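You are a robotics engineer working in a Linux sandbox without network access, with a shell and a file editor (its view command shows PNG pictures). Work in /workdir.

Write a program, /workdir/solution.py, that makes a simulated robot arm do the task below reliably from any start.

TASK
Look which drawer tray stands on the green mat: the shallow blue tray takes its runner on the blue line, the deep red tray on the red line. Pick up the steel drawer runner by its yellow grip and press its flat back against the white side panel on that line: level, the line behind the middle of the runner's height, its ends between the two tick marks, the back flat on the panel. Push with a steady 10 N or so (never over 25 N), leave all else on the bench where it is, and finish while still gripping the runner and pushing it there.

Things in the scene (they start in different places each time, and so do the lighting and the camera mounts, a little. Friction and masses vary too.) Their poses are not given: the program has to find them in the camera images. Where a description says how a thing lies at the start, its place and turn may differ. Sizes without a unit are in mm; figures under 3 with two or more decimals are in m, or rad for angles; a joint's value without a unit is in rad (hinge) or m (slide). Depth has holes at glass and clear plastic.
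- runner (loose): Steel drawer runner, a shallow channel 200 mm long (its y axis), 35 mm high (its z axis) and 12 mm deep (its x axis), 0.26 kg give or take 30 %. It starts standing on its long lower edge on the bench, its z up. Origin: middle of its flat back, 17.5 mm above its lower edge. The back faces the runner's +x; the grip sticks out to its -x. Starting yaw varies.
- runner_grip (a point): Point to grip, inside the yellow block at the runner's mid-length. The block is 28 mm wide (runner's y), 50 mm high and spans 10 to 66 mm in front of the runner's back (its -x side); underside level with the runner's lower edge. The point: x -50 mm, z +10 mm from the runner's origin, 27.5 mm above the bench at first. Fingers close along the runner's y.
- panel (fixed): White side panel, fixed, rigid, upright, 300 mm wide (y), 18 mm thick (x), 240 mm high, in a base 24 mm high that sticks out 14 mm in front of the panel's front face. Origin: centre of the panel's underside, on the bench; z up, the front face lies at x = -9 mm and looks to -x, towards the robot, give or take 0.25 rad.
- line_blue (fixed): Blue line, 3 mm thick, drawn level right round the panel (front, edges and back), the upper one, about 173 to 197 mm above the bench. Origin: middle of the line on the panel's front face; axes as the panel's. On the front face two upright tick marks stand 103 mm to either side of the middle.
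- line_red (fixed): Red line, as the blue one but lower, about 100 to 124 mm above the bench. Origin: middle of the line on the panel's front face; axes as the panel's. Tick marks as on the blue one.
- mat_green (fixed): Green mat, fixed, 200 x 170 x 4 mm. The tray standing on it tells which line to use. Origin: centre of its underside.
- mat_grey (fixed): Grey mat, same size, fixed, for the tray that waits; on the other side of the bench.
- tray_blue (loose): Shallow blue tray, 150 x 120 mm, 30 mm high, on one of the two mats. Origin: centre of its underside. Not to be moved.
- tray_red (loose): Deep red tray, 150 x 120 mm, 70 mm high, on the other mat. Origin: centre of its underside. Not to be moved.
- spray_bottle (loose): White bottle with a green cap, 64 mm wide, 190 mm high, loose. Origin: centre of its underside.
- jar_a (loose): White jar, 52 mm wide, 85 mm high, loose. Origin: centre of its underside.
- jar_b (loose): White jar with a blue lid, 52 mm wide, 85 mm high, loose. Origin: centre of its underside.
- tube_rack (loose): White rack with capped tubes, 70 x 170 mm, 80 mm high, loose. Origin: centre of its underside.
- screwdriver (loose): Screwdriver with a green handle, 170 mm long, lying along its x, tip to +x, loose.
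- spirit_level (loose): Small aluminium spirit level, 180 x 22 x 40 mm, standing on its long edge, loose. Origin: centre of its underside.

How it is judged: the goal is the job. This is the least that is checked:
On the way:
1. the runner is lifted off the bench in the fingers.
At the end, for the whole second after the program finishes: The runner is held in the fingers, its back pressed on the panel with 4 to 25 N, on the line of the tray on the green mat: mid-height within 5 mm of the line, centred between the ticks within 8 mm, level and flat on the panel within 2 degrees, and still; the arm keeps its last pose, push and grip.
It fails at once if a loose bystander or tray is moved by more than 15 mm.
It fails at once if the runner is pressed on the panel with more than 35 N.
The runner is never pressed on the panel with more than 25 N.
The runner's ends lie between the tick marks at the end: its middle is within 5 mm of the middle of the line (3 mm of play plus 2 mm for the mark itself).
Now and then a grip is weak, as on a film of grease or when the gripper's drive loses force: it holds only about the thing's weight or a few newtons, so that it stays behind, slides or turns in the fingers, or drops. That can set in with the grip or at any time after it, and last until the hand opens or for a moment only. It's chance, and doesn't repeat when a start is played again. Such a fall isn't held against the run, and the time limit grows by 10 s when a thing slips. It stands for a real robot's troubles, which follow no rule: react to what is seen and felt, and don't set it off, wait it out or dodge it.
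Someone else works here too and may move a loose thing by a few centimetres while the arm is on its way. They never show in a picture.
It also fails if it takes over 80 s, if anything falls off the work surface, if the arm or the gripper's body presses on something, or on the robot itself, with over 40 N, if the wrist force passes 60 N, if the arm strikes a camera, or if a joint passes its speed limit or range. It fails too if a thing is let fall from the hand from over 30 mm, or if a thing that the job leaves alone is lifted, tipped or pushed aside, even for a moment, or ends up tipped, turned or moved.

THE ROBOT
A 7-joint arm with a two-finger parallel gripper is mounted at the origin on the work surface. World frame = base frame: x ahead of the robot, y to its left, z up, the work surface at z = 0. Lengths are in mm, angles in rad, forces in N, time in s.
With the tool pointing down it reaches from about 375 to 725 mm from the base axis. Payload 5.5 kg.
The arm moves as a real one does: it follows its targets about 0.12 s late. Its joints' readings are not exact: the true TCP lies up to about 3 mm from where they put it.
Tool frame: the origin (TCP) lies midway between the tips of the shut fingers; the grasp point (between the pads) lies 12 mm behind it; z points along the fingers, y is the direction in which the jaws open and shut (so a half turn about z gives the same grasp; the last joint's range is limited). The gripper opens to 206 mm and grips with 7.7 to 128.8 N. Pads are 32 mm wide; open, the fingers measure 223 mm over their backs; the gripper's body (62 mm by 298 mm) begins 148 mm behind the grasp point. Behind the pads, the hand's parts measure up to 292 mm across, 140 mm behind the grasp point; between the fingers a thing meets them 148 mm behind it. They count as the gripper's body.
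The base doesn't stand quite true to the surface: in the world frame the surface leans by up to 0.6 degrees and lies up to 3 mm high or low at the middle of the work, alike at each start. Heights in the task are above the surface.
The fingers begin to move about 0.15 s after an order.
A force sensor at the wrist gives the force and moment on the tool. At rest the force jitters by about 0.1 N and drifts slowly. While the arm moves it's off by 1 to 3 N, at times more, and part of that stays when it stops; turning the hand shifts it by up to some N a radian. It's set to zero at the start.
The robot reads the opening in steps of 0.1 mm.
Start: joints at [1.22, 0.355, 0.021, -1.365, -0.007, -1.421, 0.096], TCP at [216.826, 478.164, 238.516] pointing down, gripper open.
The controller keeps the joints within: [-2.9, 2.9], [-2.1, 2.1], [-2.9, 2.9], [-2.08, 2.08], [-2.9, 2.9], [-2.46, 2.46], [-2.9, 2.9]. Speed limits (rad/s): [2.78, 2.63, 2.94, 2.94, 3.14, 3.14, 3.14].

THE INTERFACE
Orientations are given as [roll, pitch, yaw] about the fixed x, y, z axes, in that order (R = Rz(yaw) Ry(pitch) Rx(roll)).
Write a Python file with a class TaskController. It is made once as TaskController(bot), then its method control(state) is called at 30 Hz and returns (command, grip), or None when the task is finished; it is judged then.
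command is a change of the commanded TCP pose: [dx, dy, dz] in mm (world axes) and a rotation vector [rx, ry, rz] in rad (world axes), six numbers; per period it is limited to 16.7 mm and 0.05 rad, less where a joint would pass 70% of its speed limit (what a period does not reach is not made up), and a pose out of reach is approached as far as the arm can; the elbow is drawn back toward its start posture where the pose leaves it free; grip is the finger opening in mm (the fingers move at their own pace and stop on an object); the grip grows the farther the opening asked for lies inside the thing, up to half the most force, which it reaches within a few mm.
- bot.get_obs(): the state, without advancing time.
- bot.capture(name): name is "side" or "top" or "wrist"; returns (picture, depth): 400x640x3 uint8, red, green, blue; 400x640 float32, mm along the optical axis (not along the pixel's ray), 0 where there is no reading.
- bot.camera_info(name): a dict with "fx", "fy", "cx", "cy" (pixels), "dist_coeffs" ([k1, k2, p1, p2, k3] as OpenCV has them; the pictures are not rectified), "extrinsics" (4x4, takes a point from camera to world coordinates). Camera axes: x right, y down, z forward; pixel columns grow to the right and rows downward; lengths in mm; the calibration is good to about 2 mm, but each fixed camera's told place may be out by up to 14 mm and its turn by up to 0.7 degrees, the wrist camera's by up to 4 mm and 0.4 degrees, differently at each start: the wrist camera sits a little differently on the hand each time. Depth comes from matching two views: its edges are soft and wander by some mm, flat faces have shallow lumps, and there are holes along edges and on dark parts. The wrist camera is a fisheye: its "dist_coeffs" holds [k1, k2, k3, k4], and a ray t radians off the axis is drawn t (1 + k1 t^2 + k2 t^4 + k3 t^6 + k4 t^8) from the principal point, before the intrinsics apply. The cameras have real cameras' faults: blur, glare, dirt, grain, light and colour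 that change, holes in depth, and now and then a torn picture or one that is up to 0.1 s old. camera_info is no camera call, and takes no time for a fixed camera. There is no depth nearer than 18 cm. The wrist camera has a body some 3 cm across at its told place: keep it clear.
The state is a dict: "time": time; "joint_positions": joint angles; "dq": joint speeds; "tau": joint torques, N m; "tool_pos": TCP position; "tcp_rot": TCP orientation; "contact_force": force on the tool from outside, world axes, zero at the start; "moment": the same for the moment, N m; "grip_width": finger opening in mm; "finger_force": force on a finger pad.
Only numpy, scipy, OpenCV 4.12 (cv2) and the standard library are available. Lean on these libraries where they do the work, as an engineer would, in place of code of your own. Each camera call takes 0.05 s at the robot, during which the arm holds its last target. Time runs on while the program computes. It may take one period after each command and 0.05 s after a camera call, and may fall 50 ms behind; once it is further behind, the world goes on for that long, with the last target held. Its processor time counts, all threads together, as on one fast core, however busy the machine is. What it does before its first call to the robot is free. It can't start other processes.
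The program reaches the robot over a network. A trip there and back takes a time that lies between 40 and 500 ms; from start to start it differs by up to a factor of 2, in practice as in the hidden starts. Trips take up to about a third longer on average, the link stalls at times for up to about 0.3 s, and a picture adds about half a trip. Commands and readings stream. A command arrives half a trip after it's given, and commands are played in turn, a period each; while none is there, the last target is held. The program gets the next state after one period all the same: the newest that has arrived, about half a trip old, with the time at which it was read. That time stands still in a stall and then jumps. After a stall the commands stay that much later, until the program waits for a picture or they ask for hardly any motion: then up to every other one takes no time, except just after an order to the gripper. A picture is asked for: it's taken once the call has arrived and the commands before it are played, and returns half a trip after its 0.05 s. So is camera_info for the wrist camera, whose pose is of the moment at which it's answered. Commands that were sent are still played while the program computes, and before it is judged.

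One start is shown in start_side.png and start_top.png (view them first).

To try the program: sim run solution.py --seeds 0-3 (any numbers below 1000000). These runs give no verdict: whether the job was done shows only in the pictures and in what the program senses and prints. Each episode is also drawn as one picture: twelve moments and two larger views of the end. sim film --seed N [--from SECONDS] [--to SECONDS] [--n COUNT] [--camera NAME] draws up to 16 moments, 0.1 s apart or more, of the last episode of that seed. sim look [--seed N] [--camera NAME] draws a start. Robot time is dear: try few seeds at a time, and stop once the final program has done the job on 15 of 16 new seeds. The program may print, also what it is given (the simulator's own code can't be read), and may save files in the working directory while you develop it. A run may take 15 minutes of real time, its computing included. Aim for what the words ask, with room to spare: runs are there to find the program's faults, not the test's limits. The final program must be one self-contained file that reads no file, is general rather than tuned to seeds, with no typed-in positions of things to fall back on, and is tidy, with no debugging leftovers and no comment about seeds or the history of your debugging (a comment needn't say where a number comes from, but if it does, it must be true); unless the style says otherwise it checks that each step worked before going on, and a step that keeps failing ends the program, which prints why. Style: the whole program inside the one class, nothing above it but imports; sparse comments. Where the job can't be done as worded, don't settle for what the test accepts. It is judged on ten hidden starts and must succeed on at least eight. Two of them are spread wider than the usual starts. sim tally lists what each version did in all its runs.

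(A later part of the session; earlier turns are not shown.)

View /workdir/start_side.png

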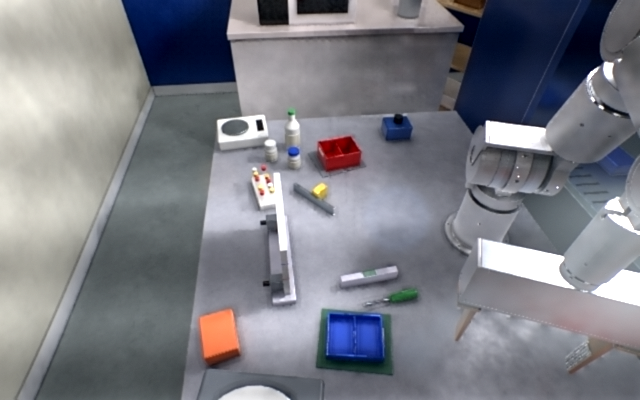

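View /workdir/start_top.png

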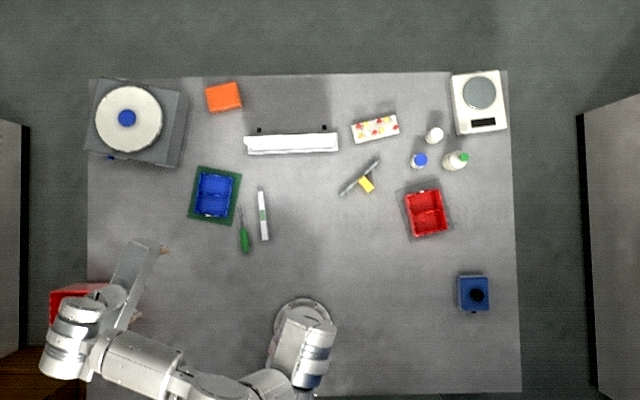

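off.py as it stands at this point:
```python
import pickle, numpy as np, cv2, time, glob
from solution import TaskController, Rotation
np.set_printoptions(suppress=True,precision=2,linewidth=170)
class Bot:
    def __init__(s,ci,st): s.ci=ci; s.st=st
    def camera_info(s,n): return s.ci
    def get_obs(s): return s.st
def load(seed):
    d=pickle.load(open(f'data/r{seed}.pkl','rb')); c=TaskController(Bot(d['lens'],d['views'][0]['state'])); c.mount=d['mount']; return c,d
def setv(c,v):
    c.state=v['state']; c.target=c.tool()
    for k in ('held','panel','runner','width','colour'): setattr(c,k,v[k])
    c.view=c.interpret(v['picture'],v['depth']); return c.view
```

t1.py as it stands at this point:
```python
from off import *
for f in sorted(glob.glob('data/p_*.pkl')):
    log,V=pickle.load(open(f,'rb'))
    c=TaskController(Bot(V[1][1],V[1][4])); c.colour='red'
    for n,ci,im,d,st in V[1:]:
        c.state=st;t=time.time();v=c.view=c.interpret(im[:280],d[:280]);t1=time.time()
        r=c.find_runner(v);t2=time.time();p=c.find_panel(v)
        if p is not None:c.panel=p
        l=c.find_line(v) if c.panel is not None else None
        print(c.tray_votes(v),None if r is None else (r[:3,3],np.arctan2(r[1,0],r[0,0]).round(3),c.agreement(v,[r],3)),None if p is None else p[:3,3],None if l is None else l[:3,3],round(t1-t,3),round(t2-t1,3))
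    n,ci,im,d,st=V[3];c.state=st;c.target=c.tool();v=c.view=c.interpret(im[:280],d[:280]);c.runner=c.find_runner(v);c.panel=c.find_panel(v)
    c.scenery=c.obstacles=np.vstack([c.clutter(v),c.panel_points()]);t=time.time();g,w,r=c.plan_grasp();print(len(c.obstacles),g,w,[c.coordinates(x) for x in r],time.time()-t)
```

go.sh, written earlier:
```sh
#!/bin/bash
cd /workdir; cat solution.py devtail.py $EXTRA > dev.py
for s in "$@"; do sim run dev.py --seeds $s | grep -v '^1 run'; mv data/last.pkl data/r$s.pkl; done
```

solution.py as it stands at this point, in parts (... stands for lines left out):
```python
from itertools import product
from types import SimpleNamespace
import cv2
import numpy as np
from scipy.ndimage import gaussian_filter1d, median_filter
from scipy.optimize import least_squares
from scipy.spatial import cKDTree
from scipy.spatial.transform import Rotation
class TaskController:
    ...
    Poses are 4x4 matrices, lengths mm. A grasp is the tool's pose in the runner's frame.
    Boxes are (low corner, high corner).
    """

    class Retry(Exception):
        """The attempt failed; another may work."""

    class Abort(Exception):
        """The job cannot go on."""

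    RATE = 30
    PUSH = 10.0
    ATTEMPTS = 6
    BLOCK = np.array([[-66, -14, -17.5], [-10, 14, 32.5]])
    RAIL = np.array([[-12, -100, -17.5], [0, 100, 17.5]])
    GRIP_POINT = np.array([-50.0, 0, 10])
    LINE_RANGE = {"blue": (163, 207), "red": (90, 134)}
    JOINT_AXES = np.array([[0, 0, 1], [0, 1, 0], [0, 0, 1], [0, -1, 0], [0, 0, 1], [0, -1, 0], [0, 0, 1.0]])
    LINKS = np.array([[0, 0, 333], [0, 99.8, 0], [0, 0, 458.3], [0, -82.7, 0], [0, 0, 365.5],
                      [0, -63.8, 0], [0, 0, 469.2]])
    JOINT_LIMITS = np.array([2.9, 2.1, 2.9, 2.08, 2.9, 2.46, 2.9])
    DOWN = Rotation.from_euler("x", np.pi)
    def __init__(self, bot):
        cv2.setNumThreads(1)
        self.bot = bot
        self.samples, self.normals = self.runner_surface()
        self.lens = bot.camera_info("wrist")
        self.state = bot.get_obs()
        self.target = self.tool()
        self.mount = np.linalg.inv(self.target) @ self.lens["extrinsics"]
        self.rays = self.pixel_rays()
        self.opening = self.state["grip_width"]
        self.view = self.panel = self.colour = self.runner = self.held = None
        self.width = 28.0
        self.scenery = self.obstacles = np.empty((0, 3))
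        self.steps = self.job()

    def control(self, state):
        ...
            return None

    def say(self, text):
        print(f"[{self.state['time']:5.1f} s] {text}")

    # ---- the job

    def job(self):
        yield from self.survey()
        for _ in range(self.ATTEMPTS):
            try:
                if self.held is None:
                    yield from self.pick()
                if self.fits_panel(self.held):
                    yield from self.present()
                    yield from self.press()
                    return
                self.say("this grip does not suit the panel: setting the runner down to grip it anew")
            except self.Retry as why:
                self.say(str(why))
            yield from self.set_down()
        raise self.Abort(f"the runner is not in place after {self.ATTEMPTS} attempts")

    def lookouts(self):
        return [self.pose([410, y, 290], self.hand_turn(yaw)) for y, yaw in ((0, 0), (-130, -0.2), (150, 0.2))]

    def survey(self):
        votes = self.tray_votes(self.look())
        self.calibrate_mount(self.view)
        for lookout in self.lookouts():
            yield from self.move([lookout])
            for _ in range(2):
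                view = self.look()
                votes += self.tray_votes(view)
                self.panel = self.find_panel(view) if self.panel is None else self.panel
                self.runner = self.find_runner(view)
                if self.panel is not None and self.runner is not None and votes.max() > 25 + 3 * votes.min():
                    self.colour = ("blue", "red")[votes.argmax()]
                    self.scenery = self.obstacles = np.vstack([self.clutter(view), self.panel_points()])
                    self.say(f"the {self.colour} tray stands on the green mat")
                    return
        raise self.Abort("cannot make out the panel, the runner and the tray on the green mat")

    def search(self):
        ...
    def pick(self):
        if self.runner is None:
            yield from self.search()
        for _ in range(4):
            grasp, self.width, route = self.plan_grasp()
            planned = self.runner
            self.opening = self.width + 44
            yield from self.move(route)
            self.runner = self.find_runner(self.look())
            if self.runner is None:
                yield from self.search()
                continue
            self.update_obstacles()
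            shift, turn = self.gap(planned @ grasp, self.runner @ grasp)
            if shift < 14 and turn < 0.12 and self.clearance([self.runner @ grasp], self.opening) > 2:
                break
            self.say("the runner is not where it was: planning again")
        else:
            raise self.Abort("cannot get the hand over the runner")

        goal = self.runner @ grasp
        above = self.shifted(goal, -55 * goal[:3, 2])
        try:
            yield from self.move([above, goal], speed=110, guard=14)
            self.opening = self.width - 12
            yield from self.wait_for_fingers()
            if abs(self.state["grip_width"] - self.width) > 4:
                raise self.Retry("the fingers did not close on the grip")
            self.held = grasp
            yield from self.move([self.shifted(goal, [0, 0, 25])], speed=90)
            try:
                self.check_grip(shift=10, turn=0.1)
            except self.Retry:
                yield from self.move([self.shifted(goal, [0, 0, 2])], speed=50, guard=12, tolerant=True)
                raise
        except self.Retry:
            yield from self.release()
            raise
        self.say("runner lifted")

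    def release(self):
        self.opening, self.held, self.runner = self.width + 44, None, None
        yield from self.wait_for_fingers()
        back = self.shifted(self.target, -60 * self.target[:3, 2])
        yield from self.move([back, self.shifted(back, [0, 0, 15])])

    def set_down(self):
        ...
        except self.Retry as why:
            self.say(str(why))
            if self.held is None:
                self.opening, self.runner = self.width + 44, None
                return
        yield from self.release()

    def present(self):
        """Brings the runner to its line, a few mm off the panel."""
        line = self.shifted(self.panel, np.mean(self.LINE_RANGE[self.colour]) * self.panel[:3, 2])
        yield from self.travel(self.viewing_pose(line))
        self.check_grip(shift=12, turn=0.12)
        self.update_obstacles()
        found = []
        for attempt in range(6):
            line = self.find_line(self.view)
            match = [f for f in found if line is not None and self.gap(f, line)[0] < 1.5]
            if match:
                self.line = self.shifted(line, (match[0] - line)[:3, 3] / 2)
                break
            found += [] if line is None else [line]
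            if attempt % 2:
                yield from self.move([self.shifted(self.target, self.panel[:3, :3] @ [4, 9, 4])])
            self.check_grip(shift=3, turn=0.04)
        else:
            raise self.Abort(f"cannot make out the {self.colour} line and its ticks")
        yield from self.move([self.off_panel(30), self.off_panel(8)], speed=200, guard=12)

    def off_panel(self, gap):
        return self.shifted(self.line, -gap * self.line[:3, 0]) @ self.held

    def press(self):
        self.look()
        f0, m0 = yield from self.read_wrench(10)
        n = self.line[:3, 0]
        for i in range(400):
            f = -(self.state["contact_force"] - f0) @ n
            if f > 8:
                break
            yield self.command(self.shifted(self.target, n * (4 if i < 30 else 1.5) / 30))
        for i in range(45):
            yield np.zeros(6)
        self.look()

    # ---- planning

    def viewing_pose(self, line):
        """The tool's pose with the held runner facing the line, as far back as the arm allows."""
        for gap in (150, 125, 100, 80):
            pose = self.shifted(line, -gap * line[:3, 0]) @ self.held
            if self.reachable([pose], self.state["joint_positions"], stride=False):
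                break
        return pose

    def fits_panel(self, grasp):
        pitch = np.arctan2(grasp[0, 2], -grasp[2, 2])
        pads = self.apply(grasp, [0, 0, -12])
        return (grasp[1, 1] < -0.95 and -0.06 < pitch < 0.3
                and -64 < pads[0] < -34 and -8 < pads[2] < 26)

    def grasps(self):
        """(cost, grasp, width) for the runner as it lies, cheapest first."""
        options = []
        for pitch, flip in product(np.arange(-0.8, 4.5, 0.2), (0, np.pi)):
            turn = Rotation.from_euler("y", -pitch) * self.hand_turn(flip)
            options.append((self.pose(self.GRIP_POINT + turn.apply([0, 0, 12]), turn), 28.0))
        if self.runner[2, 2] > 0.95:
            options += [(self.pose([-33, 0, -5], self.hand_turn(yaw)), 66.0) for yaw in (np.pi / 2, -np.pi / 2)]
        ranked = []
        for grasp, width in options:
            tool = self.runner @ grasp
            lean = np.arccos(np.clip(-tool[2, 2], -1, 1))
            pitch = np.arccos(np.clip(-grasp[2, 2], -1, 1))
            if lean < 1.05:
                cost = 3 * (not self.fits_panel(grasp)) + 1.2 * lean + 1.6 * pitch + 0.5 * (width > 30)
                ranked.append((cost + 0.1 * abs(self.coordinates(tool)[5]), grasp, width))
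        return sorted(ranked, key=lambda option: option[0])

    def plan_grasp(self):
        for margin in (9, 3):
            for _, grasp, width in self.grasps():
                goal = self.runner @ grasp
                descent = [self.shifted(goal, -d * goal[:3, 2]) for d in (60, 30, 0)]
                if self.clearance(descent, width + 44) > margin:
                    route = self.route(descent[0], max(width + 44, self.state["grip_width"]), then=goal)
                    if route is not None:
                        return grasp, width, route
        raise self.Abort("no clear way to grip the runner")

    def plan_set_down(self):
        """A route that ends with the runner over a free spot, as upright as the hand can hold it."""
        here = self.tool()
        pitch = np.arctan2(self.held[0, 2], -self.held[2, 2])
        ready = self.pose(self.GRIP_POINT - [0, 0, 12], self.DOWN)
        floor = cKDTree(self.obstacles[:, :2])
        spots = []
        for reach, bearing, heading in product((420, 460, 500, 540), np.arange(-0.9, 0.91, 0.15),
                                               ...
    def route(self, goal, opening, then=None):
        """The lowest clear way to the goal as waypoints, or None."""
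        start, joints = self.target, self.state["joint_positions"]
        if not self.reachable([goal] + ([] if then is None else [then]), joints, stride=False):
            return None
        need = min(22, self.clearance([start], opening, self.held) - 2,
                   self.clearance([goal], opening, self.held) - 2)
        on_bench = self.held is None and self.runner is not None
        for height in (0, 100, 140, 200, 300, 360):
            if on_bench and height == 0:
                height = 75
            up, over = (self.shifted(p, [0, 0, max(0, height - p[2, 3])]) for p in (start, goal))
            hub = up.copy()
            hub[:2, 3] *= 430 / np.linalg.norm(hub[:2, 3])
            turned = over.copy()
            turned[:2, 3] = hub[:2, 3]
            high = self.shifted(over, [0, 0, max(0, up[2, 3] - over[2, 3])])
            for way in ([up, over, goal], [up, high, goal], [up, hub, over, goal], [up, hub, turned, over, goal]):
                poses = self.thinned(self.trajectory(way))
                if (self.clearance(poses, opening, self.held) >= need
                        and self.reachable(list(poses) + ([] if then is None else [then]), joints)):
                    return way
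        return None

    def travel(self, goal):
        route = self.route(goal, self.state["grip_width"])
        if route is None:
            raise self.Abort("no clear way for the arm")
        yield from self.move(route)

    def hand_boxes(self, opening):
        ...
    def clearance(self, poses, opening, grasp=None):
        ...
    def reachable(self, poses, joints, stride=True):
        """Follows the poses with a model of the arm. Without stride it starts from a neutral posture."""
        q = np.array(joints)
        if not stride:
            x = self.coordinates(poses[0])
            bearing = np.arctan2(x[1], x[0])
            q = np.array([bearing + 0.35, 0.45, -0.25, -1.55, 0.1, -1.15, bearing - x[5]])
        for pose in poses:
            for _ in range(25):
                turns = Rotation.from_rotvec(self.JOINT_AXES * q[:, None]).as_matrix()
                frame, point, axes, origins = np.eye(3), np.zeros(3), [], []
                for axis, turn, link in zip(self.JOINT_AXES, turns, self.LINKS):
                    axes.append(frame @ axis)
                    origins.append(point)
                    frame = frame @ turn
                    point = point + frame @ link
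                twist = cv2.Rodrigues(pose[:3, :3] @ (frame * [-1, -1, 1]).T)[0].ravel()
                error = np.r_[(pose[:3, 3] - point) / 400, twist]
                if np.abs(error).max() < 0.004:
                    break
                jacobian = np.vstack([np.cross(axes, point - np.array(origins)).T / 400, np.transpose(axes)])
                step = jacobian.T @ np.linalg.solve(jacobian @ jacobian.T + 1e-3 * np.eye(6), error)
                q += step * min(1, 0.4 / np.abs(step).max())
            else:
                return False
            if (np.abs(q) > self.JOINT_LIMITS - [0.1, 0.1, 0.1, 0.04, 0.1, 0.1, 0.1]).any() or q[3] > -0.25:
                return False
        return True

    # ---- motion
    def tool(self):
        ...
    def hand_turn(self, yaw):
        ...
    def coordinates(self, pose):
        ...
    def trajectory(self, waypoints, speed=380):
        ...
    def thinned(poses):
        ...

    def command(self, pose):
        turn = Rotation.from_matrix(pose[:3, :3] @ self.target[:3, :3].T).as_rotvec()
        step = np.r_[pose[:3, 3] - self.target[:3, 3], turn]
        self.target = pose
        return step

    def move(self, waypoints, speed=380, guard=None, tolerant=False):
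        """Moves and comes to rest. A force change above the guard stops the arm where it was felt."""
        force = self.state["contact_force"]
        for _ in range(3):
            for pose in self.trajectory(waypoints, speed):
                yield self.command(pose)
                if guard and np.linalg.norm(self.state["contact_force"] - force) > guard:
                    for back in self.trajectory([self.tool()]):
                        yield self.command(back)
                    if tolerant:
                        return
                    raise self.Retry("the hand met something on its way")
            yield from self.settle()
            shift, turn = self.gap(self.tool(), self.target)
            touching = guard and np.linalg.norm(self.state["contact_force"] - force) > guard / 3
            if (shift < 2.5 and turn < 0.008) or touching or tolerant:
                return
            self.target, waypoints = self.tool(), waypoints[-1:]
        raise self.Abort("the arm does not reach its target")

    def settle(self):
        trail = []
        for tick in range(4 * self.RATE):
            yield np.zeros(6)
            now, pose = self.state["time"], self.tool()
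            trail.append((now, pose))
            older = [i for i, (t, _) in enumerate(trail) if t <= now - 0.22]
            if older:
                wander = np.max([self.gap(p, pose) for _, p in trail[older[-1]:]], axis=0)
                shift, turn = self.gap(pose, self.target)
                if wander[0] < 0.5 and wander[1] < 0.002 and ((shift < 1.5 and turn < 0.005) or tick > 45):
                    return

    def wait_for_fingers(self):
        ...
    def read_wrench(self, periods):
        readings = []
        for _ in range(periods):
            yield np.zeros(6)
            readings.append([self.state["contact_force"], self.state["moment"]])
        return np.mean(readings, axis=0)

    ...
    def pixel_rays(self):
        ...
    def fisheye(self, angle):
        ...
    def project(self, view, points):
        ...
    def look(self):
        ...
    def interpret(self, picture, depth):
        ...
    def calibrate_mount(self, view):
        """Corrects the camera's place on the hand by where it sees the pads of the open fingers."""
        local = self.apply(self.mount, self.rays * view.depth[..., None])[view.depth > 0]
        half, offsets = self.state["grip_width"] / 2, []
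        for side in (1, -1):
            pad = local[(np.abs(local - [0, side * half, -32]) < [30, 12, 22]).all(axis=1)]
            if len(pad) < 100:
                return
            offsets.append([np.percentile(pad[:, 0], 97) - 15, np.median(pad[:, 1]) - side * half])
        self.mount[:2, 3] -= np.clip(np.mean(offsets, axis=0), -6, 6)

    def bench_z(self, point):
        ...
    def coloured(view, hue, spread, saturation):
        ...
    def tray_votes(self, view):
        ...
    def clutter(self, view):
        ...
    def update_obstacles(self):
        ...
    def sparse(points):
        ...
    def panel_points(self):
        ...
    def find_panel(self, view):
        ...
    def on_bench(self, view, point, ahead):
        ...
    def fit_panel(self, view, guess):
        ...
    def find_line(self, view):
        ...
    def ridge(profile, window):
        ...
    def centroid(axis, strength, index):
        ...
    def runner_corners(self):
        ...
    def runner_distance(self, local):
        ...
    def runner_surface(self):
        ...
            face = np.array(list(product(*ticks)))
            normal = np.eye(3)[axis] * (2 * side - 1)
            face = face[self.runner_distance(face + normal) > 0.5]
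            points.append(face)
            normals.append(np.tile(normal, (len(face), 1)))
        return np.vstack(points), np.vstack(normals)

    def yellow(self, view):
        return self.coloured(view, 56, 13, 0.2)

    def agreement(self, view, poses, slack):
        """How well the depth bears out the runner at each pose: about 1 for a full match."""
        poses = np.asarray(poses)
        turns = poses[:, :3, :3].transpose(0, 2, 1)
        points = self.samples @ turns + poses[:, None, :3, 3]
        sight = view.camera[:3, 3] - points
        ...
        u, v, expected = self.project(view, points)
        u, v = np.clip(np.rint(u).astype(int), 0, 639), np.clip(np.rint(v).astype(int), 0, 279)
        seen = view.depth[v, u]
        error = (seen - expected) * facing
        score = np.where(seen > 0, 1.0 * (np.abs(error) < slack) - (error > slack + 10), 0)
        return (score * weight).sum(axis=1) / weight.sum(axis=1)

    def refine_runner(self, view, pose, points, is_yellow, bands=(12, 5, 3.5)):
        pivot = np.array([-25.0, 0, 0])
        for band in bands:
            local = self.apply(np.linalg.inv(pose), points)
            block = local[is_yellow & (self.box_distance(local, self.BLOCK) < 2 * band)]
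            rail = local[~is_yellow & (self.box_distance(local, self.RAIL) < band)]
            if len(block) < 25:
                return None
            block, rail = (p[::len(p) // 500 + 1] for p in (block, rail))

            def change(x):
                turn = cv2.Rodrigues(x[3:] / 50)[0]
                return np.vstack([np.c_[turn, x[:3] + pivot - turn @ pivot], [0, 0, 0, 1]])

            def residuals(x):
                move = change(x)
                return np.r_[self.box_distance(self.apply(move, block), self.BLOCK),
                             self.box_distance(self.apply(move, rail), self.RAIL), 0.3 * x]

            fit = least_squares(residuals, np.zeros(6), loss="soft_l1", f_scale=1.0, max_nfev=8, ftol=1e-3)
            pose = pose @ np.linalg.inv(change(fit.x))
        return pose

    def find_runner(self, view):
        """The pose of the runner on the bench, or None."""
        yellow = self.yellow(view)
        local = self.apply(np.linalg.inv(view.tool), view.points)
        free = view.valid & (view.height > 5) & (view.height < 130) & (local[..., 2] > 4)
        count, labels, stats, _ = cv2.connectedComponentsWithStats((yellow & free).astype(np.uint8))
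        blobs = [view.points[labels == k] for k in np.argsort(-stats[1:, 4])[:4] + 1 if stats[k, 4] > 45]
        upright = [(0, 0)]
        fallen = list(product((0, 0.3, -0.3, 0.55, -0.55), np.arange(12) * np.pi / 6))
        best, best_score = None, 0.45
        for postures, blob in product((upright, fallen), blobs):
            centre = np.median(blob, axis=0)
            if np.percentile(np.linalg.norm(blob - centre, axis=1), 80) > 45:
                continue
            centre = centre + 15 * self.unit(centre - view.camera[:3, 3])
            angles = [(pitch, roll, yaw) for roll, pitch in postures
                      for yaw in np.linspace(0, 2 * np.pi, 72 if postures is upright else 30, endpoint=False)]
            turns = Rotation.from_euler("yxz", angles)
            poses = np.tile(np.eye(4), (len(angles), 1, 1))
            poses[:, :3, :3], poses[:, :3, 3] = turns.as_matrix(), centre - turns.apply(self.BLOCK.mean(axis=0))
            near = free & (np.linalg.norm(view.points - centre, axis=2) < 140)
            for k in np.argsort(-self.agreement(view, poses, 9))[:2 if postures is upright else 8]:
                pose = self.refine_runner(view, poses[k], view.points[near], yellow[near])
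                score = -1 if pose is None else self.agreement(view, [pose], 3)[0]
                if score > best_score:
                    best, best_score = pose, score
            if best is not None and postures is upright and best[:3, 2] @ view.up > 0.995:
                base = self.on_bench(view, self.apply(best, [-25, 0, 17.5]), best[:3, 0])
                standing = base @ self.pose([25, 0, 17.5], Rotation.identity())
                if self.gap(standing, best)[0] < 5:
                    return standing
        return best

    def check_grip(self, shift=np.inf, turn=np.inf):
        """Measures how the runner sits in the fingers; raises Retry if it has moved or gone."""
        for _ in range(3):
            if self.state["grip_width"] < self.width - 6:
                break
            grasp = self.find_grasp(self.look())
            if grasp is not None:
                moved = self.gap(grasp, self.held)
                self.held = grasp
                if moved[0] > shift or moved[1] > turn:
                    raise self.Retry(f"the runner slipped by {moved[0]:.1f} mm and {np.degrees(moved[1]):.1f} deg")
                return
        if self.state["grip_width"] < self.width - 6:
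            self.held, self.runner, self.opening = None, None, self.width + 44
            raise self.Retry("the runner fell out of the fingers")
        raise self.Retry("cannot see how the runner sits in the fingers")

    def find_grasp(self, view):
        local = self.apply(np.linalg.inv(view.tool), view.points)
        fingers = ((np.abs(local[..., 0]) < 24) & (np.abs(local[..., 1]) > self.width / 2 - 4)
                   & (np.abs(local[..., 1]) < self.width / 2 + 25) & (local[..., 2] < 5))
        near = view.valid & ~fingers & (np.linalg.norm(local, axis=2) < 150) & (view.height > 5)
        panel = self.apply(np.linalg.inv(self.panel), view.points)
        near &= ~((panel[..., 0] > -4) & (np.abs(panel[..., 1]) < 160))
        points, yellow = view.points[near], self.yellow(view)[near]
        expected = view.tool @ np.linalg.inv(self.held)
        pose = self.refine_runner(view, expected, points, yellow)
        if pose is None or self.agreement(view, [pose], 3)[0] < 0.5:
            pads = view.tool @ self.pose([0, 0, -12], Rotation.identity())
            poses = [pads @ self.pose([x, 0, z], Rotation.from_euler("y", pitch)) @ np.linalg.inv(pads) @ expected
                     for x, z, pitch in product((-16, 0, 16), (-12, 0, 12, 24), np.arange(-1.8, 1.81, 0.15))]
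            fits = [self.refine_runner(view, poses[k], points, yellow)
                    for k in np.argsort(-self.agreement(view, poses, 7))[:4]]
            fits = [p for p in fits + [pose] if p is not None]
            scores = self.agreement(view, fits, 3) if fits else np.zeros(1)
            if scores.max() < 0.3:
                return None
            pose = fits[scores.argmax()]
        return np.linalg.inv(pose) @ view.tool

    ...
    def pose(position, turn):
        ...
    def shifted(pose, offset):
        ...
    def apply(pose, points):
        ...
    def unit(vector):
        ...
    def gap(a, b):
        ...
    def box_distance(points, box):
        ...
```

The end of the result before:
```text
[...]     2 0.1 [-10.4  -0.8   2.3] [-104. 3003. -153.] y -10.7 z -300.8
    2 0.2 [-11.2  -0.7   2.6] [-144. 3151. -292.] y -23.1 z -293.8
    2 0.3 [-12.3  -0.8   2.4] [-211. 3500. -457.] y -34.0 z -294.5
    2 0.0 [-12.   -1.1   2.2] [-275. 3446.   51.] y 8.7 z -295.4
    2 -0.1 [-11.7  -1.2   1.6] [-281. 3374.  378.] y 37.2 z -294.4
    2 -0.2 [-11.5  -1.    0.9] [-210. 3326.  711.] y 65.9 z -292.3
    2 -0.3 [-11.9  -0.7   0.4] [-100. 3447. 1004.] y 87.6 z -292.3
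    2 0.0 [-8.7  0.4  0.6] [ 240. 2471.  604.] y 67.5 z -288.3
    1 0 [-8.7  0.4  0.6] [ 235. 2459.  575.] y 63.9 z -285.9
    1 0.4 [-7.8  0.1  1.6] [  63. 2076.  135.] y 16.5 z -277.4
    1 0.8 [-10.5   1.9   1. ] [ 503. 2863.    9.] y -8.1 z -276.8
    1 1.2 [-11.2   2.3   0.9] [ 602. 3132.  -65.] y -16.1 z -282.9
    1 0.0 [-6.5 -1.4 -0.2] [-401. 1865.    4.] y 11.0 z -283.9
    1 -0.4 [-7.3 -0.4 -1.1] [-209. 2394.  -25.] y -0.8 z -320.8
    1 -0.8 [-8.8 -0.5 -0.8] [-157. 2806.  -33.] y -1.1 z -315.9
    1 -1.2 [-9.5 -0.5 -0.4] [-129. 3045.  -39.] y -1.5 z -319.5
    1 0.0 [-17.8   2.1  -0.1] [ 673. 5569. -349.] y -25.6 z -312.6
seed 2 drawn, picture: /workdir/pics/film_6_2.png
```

```bash
cd /workdir; python3 - <<'E'
s=open('solution.py').read()
def rep(a,b):
    global s
    assert s.count(a)==1,(a,s.count(a)); s=s.replace(a,b)
def between(a,b,new):
    global s
    i=s.index(a);j=s.index(b,i);s=s[:i]+new+s[j:]
rep('''    class Abort(''','''    class Regrip(Retry):
        """The attempt failed and the grip cannot be trusted."""

    class Abort(''')
rep("    ATTEMPTS = 6\n","    STIFFNESS = 5.5  # N/mm, of the arm against the panel\n    ATTEMPTS = 7\n")
between("    def job(self)","    def lookouts",'''    def job(self):
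        yield from self.survey()
        for _ in range(self.ATTEMPTS):
            try:
                if self.held is None:
                    yield from self.pick()
                self.require_usable_grip()
                yield from self.present()
                yield from self.press()
                return
            except self.Regrip as why:
                self.say(f"{why}: gripping anew")
                yield from self.set_down()
            except self.Retry as why:
                self.say(f"{why}: trying again")
        raise self.Abort(f"the runner is not in place after {self.ATTEMPTS} attempts")

    def require_usable_grip(self):
        if self.state["finger_force"] < 25:
            raise self.Regrip("the grip is weak")
        if not self.fits_panel(self.held):
            raise self.Regrip("this hold does not suit the panel")

''')
rep('''        self.calibrate_mount(self.view)
''','''        calibrated = self.calibrate_mount(self.view)
''')
rep('''                view = self.look()
                votes +=''','''                view = self.look()
                if not calibrated:
                    calibrated = self.calibrate_mount(view)
                    continue
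                votes +=''')
rep('''            if len(pad) < 100:
                return
''','''            if len(pad) < 100:
                return False
''')
rep('''-6, 6)
''','''-6, 6)
        return True
''')
between("        try:\n            yield from self.move([above, goal]","    def release",'''        try:
            yield from self.move([above, goal], speed=130, guard=14)
            self.opening = self.width - 12
            yield from self.wait_for_fingers()
            if abs(self.state["grip_width"] - self.width) > 4:
                raise self.Retry("the fingers did not close on the grip")
            self.held = grasp
            yield from self.move([self.shifted(goal, [0, 0, 22])], speed=90)
            try:
                self.check_grip(shift=8, turn=0.1)
                if self.state["finger_force"] < 25:
                    raise self.Retry("the grip is weak")
            except self.Retry:
                yield from self.move([self.shifted(goal, [0, 0, 2])], speed=50, guard=12, tolerant=True)
                raise
        except self.Retry as why:
            yield from self.release()
            raise self.Retry(str(why))
        self.say("runner lifted")

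''')
between("    def present(self)","    # ---- planning",'''    def present(self):
        """Holds the runner before the panel and finds the line in the same pictures."""
        line = self.shifted(self.panel, np.mean(self.LINE_RANGE[self.colour]) * self.panel[:3, 2])
        yield from self.travel(self.viewing_pose(line), calm=0.6)
        found = []
        for attempt in range(8):
            before = self.held
            self.check_grip()
            self.require_usable_grip()
            line = self.find_line(self.view)
            for earlier in found if line is not None and self.gap(before, self.held)[1] < 0.015 else []:
                if self.gap(earlier, line)[0] < 1.5:
                    self.line = self.shifted(line, (earlier - line)[:3, 3] / 2)
                    self.update_obstacles()
                    return
            found += [] if line is None else [line]
            if attempt % 2:
                yield from self.move([self.shifted(self.target, self.panel[:3, :3] @ [6, 9, 4])], calm=0.6)
        raise self.Abort(f"cannot make out the {self.colour} line and its ticks")

    def off_panel(self, gap):
        return self.shifted(self.line, -gap * self.line[:3, 0]) @ self.held

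    def press(self):
        try:
            yield from self.move([self.off_panel(40)], speed=250, guard=12, calm=1.0)
            self.check_grip(shift=2.5, turn=0.025)
            yield from self.move([self.off_panel(5)], speed=70, guard=10, calm=0.6)
            zero = yield from self.read_wrench(8)
            yield from self.touch(zero)
            yield from self.push(zero)
        except self.Retry:
            yield from self.move([self.shifted(self.target, -45 * self.line[:3, 0])], speed=120)
            raise

    def load(self, wrench):
        """The push on the panel, and where along the runner it bears."""
        force, moment = wrench @ self.line[:3, :3]
        push = -force[0]
        return push, (1000 * moment[2] + self.held[0, 3] * force[1]) / max(push, 1)

    def touch(self, zero):
        normal = self.line[:3, 0]
        for _ in range(6 * self.RATE):
            yield self.command(self.shifted(self.target, 2.5 / self.RATE * normal))
            push, _ = self.load(self.wrench() - zero)
            if push > 3:
                # The readings lag the commands, so go by where the arm was when it felt the panel.
                lead = (self.state["tool_pos"] - self.target[:3, 3]) @ normal
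                yield self.command(self.shifted(self.target, (lead + 0.85 * self.PUSH / self.STIFFNESS) * normal))
                return
        raise self.Regrip("the push does not build up")

    def push(self, zero):
        normal, up = self.line[:3, 0], self.line[:3, 2]
        advanced, steady, trims = 0.0, 0, 0
        for _ in range(14):
            yield from self.read_wrench(8)
            placed, level = self.held, self.line[:3, 3] @ self.view.up
            self.check_grip(shift=3, turn=0.03, keep=True)
            push, centre = self.load((yield from self.read_wrench(6)) - zero)
            self.say(f"push {push:.1f} at {centre:.0f}")
            trim = abs(centre) > 55 and push > 5 and trims < 3
            if abs(push - self.PUSH) < 1.5 and not trim:
                steady += 1
                if steady == 2:
                    self.say(f"runner pressed on the {self.colour} line with {push:.1f} N")
                    return
                continue
            steady = 0
            advance = np.clip(0.8 * (self.PUSH - push) / self.STIFFNESS, -2, 1.4)
            advanced += advance
            if advanced > 4:
                raise self.Regrip("the runner gives way in the fingers")
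            goal = self.target
            if trim:
                trims += 1
                pivot = self.apply(self.line, [0, 0.5 * centre, 0])
                turn = Rotation.from_rotvec(up * 0.004 * centre / 100)
                goal = self.pose(pivot - turn.apply(pivot), turn) @ goal
            for pose in self.trajectory([self.shifted(goal, advance * normal)]):
                yield self.command(pose)
        raise self.Regrip("the push does not settle")

''')
rep("            placed, level = self.held, self.line[:3, 3] @ self.view.up\n","")
rep('''        need = min(22, self.clearance([start], opening, self.held) - 2,
                   self.clearance([goal], opening, self.held) - 2)
        on_bench = self.held is None and self.runner is not None
        for height in (0, 100, 140, 200, 300, 360):
            if on_bench and height == 0:
                height = 75
''','''        ends = [(end, self.clearance([end], opening, self.held) - 2.5) for end in (start, goal)]

        def clear(pose):
            # The margin may be as small as at the ends only close to them.
            need = min(22, *(room + 0.2 * np.linalg.norm((pose - end)[:2, 3]) + 20 * self.gap(pose, end)[1]
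                             for end, room in ends))
            return self.clearance([pose], opening, self.held) >= need

        for height in (75 if self.held is None else 105, 140, 200, 300, 360):
''')
rep('''                if (self.clearance(poses, opening, self.held) >= need
                        and self.reachable(list(poses) + ([] if then is None else [then]), joints)):
''','''                if all(map(clear, poses)) and self.reachable(list(poses) + ([] if then is None else [then]), joints):
''')
rep("def travel(self, goal):","def travel(self, goal, calm=2.0):")
rep('''            raise self.Abort("no clear way for the arm")
        yield from self.move(route)''','''            raise self.Abort("no clear way for the arm")
        yield from self.move(route, calm=calm)''')
rep("guard=None, tolerant=False):","guard=None, tolerant=False, calm=2.0):")
rep("yield from self.settle()","yield from self.settle(calm)")
rep("if (shift < 2.5 and turn < 0.008) or","if (shift < 2 + calm and turn < 0.012) or")
rep("def settle(self):","def settle(self, calm):")
rep("if wander[0] < 0.5 and wander[1] < 0.002 and ((shift < 1.5 and turn < 0.005) or tick > 45):",
    "if wander[0] + 150 * wander[1] < 1.3 * calm and ((shift < 1 + calm and turn < 0.008) or tick > 45):")
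rep('''            readings.append([self.state["contact_force"], self.state["moment"]])
        return np.mean(readings, axis=0)
''','''            readings.append(self.wrench())
        return np.mean(readings, axis=0)

    def wrench(self):
        return np.array([self.state["contact_force"], self.state["moment"]])
''')
rep("def check_grip(self, shift=np.inf, turn=np.inf):","def check_grip(self, shift=np.inf, turn=np.inf, keep=False):")
rep('''                self.held = grasp
                if moved[0] > shift or moved[1] > turn:
''','''                slipped = moved[0] > shift or moved[1] > turn
                self.held = grasp if slipped or not keep else self.held
                if slipped:
''')
rep('''        raise self.Retry("cannot see how''','''        raise self.Regrip("cannot see how''')
rep('''        return np.linalg.inv(pose) @ view.tool
''','''        grasp = np.linalg.inv(pose) @ view.tool
        if self.width < 30:
            grasp[1, 3] = 0  # the fingers centre the block
        return grasp
''')
rep("self.view = self.panel = self.colour","self.view = self.panel = self.line = self.colour")
open('solution.py','w').write(s)
E
cat > t4.py <<'E'
from off import *
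import sys
for sd in sys.argv[1:]:
  c,d=load(sd)
  for i,w in enumerate(d['views']):
    if w['held'] is not None:
        v=setv(c,w);g=c.find_grasp(v)
        print(sd,i,None if g is None else (g[:3,3],np.degrees((Rotation.from_matrix(g[:3,:3])*c.DOWN).as_rotvec()),c.agreement(v,[v.tool@np.linalg.inv(g)],3)))
  cv2.imwrite(f'v{sd}.png',cv2.resize(np.hstack([v.picture[60:,180:460,::-1],cv2.applyColorMap(np.uint8(np.clip(v.height[60:,180:460],0,255)*(v.depth[60:,180:460]>0)),cv2.COLORMAP_TURBO)]),None,fx=3,fy=3,interpolation=0))
E
python3 t4.py 2 11; python3 -c "
import cv2,numpy as np
cv2.imwrite('m.png',np.vstack([cv2.imread('v2.png'),cv2.imread('v11.png')]))"
```

View /workdir/m.png

```text
2 4 (array([-50.31,   0.  ,  -1.9 ]), array([-0.02, -0.06, -0.01]), array([1.]))
2 5 (array([-50.34,   0.  ,  -1.89]), array([ 0.03, -0.06,  0.1 ]), array([1.]))
2 6 (array([-50.4,   0. ,  -1.9]), array([ 0.08, -0.12,  0.12]), array([0.91]))
2 7 None
11 3 (array([-50.25,   0.  ,  -1.85]), array([ 0.05, -0.37,  0.04]), array([1.]))
11 4 (array([-49.99,   0.  ,  -1.86]), array([-0.  , -0.52,  0.06]), array([1.]))
11 5 (array([-49.97,   0.  ,  -2.03]), array([ 0.03, -0.62,  0.1 ]), array([1.]))
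11 6 (array([-50.22,   0.  ,  -1.91]), array([ 0.17, -0.51,  0.07]), array([1.]))
11 7 (array([-50.26,   0.  ,  -1.85]), array([ 0.38,  0.21, -1.19]), array([0.43]))
```

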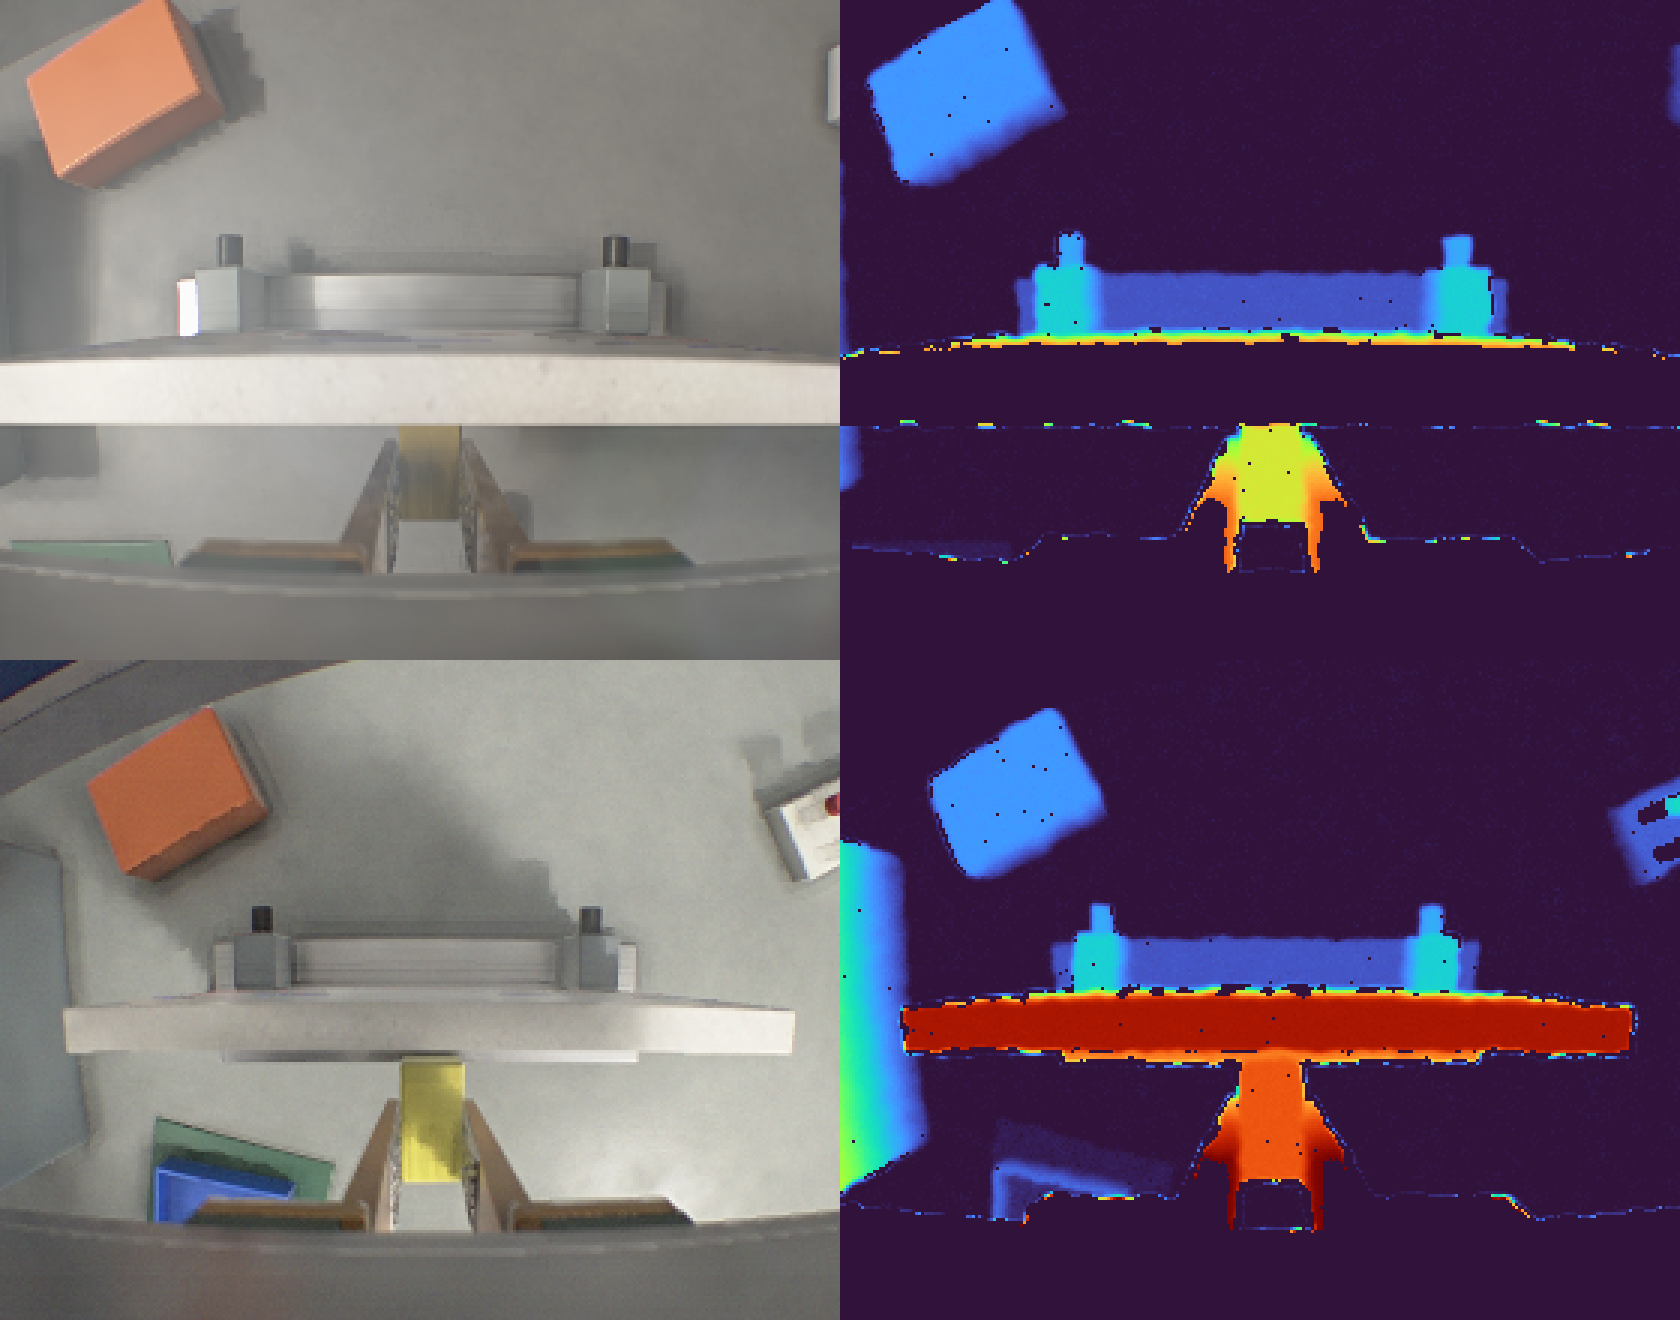

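```bash
cd /workdir; cat > ed.py <<'E'
s=open('/workdir/solution.py').read()
def rep(a,b):
    global s
    assert s.count(a)==1,(a,s.count(a)); s=s.replace(a,b)
def between(a,b,new):
    global s
    i=s.index(a);j=s.index(b,i);s=s[:i]+new+s[j:]
def save(): open('/workdir/solution.py','w').write(s)
E
python3 - <<'E'
from ed import *
rep('''    def yellow(self, view):
        return self.coloured(view, 56, 13, 0.2)

''','')
rep("def refine_runner(self, view, pose, points, is_yellow, bands=(12, 5, 3.5)):","def refine_runner(self, pose, points):")
rep("for band in bands:","for band in (12, 6, 3.5):")
between("            block = local[is_yellow","            if len(block) < 25",'''            to_block, to_rail = self.box_distance(local, self.BLOCK), self.box_distance(local, self.RAIL)
            block, rail = local[to_block < np.minimum(to_rail, band)], local[to_rail < np.minimum(to_block, band)]
''')
between("    def find_runner(","    def check_grip",'''    def find_runner(self, view):
        """The pose of the runner on the bench, or None."""
        local = self.apply(np.linalg.inv(view.tool), view.points)
        free = view.valid & (view.height > 5) & (view.height < 130) & (local[..., 2] > 4)
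        yellow = self.block_centres(view, free & self.coloured(view, 56, 13, 0.17))
        raised = self.block_centres(view, free & (view.height > 44) & (view.height < 72))
        upright = list(product([0], [0], np.arange(72) * np.pi / 36))
        fallen = list(product(np.arange(12) * np.pi / 6, (0, 0.3, -0.3, 0.55, -0.55), np.arange(30) * np.pi / 15))
        best, best_score = None, 0.5
        for angles, centres, tries in ((upright, yellow, 2), (upright, raised, 1), (fallen, yellow, 8)):
            turns = Rotation.from_euler("yxz", angles)
            poses = np.tile(np.eye(4), (len(angles), 1, 1))
            poses[:, :3, :3] = turns.as_matrix()
            for centre in centres:
                poses[:, :3, 3] = centre - turns.apply(self.BLOCK.mean(axis=0))
                points = view.points[free & (np.linalg.norm(view.points - centre, axis=2) < 140)]
                rough = self.agreement(view, poses, 9)
                for k in np.argsort(-rough)[:tries]:
                    pose = self.refine_runner(poses[k], points) if rough[k] > 0.2 else None
                    score = -1 if pose is None else self.agreement(view, [pose], 3)[0]
                    if score > best_score and (centres is yellow or score > 0.75):
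                        best, best_score = pose, score
                if best is not None and best[:3, 2] @ view.up > 0.995:
                    base = self.on_bench(view, self.apply(best, [-25, 0, 17.5]), best[:3, 0])
                    standing = base @ self.pose([25, 0, 17.5], Rotation.identity())
                    if self.gap(standing, best)[0] < 5:
                        return standing
        return best

    def block_centres(self, view, mask):
        """Where the grip's centre would be, for each patch of the mask that has about its size."""
        _, labels, stats, _ = cv2.connectedComponentsWithStats(mask.astype(np.uint8))
        centres = []
        for label in np.argsort(-stats[1:, cv2.CC_STAT_AREA])[:12] + 1:
            patch = view.points[labels == label]
            centre = np.median(patch, axis=0)
            if len(patch) > 45 and 12 < np.percentile(np.linalg.norm(patch - centre, axis=1), 80) < 45:
                centres.append(centre + 17 * self.unit(centre - view.camera[:3, 3]))
        return centres[:6]

''')
rep("points, yellow = view.points[near], self.yellow(view)[near]","points = view.points[near]")
rep("self.refine_runner(view, expected, points, yellow)","self.refine_runner(expected, points)")
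rep("self.refine_runner(view, poses[k], points, yellow)","self.refine_runner(poses[k], points)")
rep(", keep=False):","):")
rep('''                slipped = moved[0] > shift or moved[1] > turn
                self.held = grasp if slipped or not keep else self.held
                if slipped:
''','''                self.held = grasp
                if moved[0] > shift or moved[1] > turn:
''')
rep("            self.check_grip(shift=3, turn=0.03, keep=True)\n","            self.check_seat()\n")
rep("    def find_grasp(",'''    def check_seat(self):
        """At the panel only the top of the grip shows: checks its height and slope against the line."""
        for _ in range(3):
            local = self.apply(np.linalg.inv(self.line), self.look().points[self.view.valid])
            top = local[(np.abs(local - [-41, 0, self.BLOCK[1, 2]]) < [19, 8, 10]).all(axis=1)]
            if len(top) > 80:
                for band in (10, 3, 2):
                    slope, height = np.polyfit(top[:, 0], top[:, 2] - self.BLOCK[1, 2], 1)
                    top = top[np.abs(slope * top[:, 0] + height + self.BLOCK[1, 2] - top[:, 2]) < band + top[:, 2].std()]
                self.say(f"seat {height:.1f} {np.degrees(slope):.2f} {len(top)}")
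                if abs(height) < 3 and abs(slope) < np.radians(1.5):
                    return
        raise self.Retry("the runner does not sit on the line")

    def find_grasp(''')
save()
E
python3 t4.py 2 11;  OMP_NUM_THREADS=1 python3 t1.py | grep array; ./go.sh 0 3 27
```

```text
2 4 (array([-50.31,   0.  ,  -1.81]), array([ 0.06, -0.02, -0.03]), array([1.]))
2 5 (array([-50.33,   0.  ,  -1.88]), array([ 0.06, -0.11,  0.15]), array([1.]))
2 6 (array([-50.43,   0.  ,  -1.97]), array([ 0.03, -0.22,  0.13]), array([0.91]))
2 7 None
11 3 (array([-50.3 ,   0.  ,  -1.87]), array([ 0.09, -0.37,  0.06]), array([1.]))
11 4 (array([-50.11,   0.  ,  -1.86]), array([ 0.19, -0.51,  0.01]), array([1.]))
11 5 (array([-50.1 ,   0.  ,  -1.96]), array([ 0.04, -0.5 ,  0.12]), array([1.]))
11 6 (array([-50.37,   0.  ,  -1.85]), array([ 0.15, -0.39,  0.18]), array([1.]))
11 7 (array([-50.36,   0.  ,  -1.75]), array([ 0.43,  0.28, -1.17]), array([0.39]))
[  0. 210.] (array([ 539.99, -199.83,   21.69]), np.float64(2.818), array([0.85])) [683.99  90.32   6.14] [683.57  88.98 124.46] 0.014 0.039
[ 0. 93.] (array([ 537.55, -197.32,   20.58]), np.float64(2.815), array([0.85])) [680.62  88.36   4.67] [681.13  89.58 123.62] 0.013 0.038
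[  0. 269.] (array([ 537.76, -197.1 ,   19.67]), np.float64(2.815), array([0.96])) None [681.44  90.07 121.75] 0.012 0.042
[  0. 110.] (array([ 540.6 , -194.03,   18.75]), np.float64(2.822), array([0.95])) [682.12  91.89   2.58] [682.52  92.68 121.74] 0.014 0.038
[ 0. 42.] (array([ 535.59, -196.08,   20.16]), np.float64(2.821), array([1.])) [679.4   87.64   4.2 ] None 0.013 0.04
[0. 0.] (array([ 541.69, -191.49,   20.77]), np.float64(2.824), array([1.])) None None 0.013 0.038
[ 0. 10.] (array([ 545.48, -194.62,   20.95]), np.float64(2.817), array([1.])) None None 0.013 0.038
 [  0.   0.   0.   1.]] 28.0 [array([400.27,   0.54, 280.4 ,   0.  ,  -0.  ,  -0.  ]), array([ 584.93, -213.68,  280.4 ,    0.01,    0.  ,   -0.33]), array([ 584.93, -213.68,   78.48,    0.01,    0.  ,   -0.33])] 0.020986080169677734
[1085.    0.] (array([ 540.91, -196.61,   23.31]), np.float64(-2.048), array([0.75])) [641.53 118.59   4.98] [640.4  117.61 112.71] 0.013 0.037
[658.   0.] (array([ 537.05, -195.42,   18.86]), np.float64(-2.058), array([0.72])) [636.31 115.15  -0.47] [636.93 118.09 108.14] 0.012 0.036
[1071.    0.] (array([ 538.7 , -193.71,   18.82]), np.float64(-2.05), array([0.92])) None [637.54 120.53 107.34] 0.013 0.038
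[352.   0.] (array([ 540.16, -189.9 ,   16.69]), np.float64(-2.062), array([0.61])) [639.13 120.69  -1.81] [639.82 123.78 107.12] 0.012 0.043
[461.   0.] (array([ 537.79, -193.27,   16.59]), np.float64(-2.057), array([0.96])) None None 0.013 0.04
[0. 0.] (array([ 539.88, -183.58,   16.14]), np.float64(-2.052), array([0.96])) None None 0.015 0.04
[142.   0.] (array([ 547.3 , -183.09,   16.44]), np.float64(-2.056), array([0.83])) None None 0.013 0.039
 [  0.   0.   0.   1.]] 28.0 [array([400.29,   0.45, 280.42,   0.  ,  -0.  ,  -0.  ]), array([ 560.48, -150.9 ,  280.42,   -0.01,    0.  ,   -2.06]), array([ 560.48, -150.9 ,   76.6 ,   -0.01,    0.  ,   -2.06])] 0.02154707908630371
seed 0: ran (48.92 s, 0.97 s of it while the program computed)
  peaks (forces smoothed over 0.04 s; joint_speed as a share of its limit): {'wrist_N': 10.53, 'joint_speed': 0.42}
  printed:
    [  4.0 s]   v1 runner [ 540.8 -195.7   20.3] [ -0.1  -0.3 161.7] sc 0.98
    [  4.0 s] the red tray stands on the green mat
    [  7.7 s]   v2 runner [ 540.8 -193.1   20.5] [ -0.2  -0.4 161.6] sc 0.52
    [ 11.7 s]   v3 grasp [-50.3   0.   -1.1] [  1.54   1.04 179.1 ] sc 0.36 ff 64
    [ 11.7 s] runner lifted
    [ 11.7 s] this hold does not suit the panel: gripping anew
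    [ 12.2 s]   v4 grasp [-50.3   0.   -1.1] [  1.25   0.96 179.25] sc 0.34 ff 64
    [ 18.1 s]   v5 grasp [-50.2   0.   -1.2] [  0.35   2.13 179.03] sc 0.38 ff 64
    [ 22.8 s]   v6 runner [ 515.1 -275.    19.6] [  0.   -0.2 -53.4] sc 0.53
    [ 28.2 s]   v7 runner [ 514.4 -270.8   19.5] [  0.3   0.4 -53.7] sc 1.00
    [ 33.2 s]   v8 grasp [-50.5   0.   -1.3] [-0.1  -0.26  0.17] sc 0.96 ff 64
    [ 33.2 s] runner lifted
    [ 37.0 s]   v9 grasp [-50.5   0.   -1.5] [-0.01 -0.44  0.13] sc 1.00 ff 64
    [ 37.0 s]   v9 line [686.   92.1 123. ] [  0.38   0.01 -13.87]
    [ 37.4 s]   v10 grasp [-50.5   0.   -1.4] [-0.02 -0.5   0.16] sc 1.00 ff 64
    [ 37.4 s]   v10 line [685.9  92.2 123.2] [  0.38   0.02 -13.85]
    [ 39.4 s]   v11 grasp [-50.5   0.   -1.3] [ 0.01 -0.43  0.07] sc 1.00 ff 64
    [ 44.3 s] seat 0.1 0.14 322
    [ 44.5 s] push 8.1 at -22
    [ 45.4 s] seat -0.3 -0.26 322
    [ 45.5 s] push 6.4 at -24
    [ 46.5 s] seat -0.6 -0.42 326
    [ 46.7 s] push 10.3 at -17
    [ 47.2 s] seat -0.2 0.17 328
    [ 47.5 s] push 10.3 at -18
    [ 47.5 s] runner pressed on the red line with 10.3 N
seed 0 drawn, picture: /workdir/pics/film_7_0.png
seed 3: ran (27.37 s, 0.21 s of it while the program computed)
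  peaks (forces smoothed over 0.04 s; joint_speed as a share of its limit): {'wrist_N': 10.27, 'joint_speed': 0.4}; upsets: ['runner was moved 25 mm at 2.9 s']
  printed:
    [  4.4 s]   v1 runner [475.8  -8.9  22.8] [  0.2  -0.1 -70.2] sc 0.83
    [  4.4 s] the blue tray stands on the green mat
    [  7.6 s]   v2 runner [477.9  -6.1  22.2] [  0.3   0.2 -70.4] sc 1.00
    [ 12.2 s]   v3 grasp [-50.2   0.   -1.3] [-0.11 -0.44  0.15] sc 1.00 ff 64
    [ 12.2 s] runner lifted
    [ 16.8 s]   v4 grasp [-50.    0.   -1.2] [-0.06 -0.31  0.19] sc 0.96 ff 64
    [ 16.8 s]   v4 line [624.9  33.1 188.7] [0.2  0.08 2.13]
    [ 17.3 s]   v5 grasp [-49.9   0.   -1.2] [-0.11 -0.27  0.19] sc 1.00 ff 64
    [ 17.3 s]   v5 line [625.   33.1 188.5] [0.21 0.09 2.12]
    [ 19.6 s]   v6 grasp [-49.9   0.   -1.3] [-0.09 -0.51  0.25] sc 0.96 ff 64
    [ 24.6 s] seat 0.0 0.12 326
    [ 24.8 s] push 9.5 at -49
    [ 25.6 s] seat -0.2 -0.01 323
    [ 25.8 s] push 9.4 at -50
    [ 25.8 s] runner pressed on the blue line with 9.4 N
seed 3 drawn, picture: /workdir/pics/film_8_3.png
seed 27: ran (27.19 s, 3.29 s of it while the program computed)
  peaks (forces smoothed over 0.04 s; joint_speed as a share of its limit): {'wrist_N': 2.63, 'joint_speed': 0.29}; upsets: ['runner was moved 32 mm at 4.7 s']
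  printed:
    [  4.0 s]   v1 runner [518.9   8.8  20.2] [   0.1    0.3 -164.9] sc 0.96
    [  4.0 s] the red tray stands on the green mat
    [  6.7 s]   v2 runner [492.4  30.3  18.6] [   0.1    0.2 -166.1] sc 0.70
    [  6.7 s] the runner is not where it was: planning again
    [  8.8 s]   v3 runner None
    [  9.4 s]   v4 runner None
    [ 10.1 s]   v5 runner None
    [ 12.7 s]   v6 runner [491.9  28.3  20.3] [   0.1    0.3 -165.1] sc 0.96
    [ 15.2 s]   v7 runner None
    [ 15.8 s]   v8 runner None
    [ 16.4 s]   v9 runner None
    [ 19.3 s]   v10 runner [492.4  27.1  20.1] [   0.1    0.3 -164.8] sc 0.96
    [ 21.8 s]   v11 runner None
    [ 22.4 s]   v12 runner None
    [ 23.0 s]   v13 runner None
    [ 25.7 s]   v14 runner [492.3  27.   19.8] [   0.1    0.3 -165. ] sc 0.96
    [ 25.7 s] giving up: cannot get the hand over the runner
seed 27 drawn, picture: /workdir/pics/film_9_27.png
```

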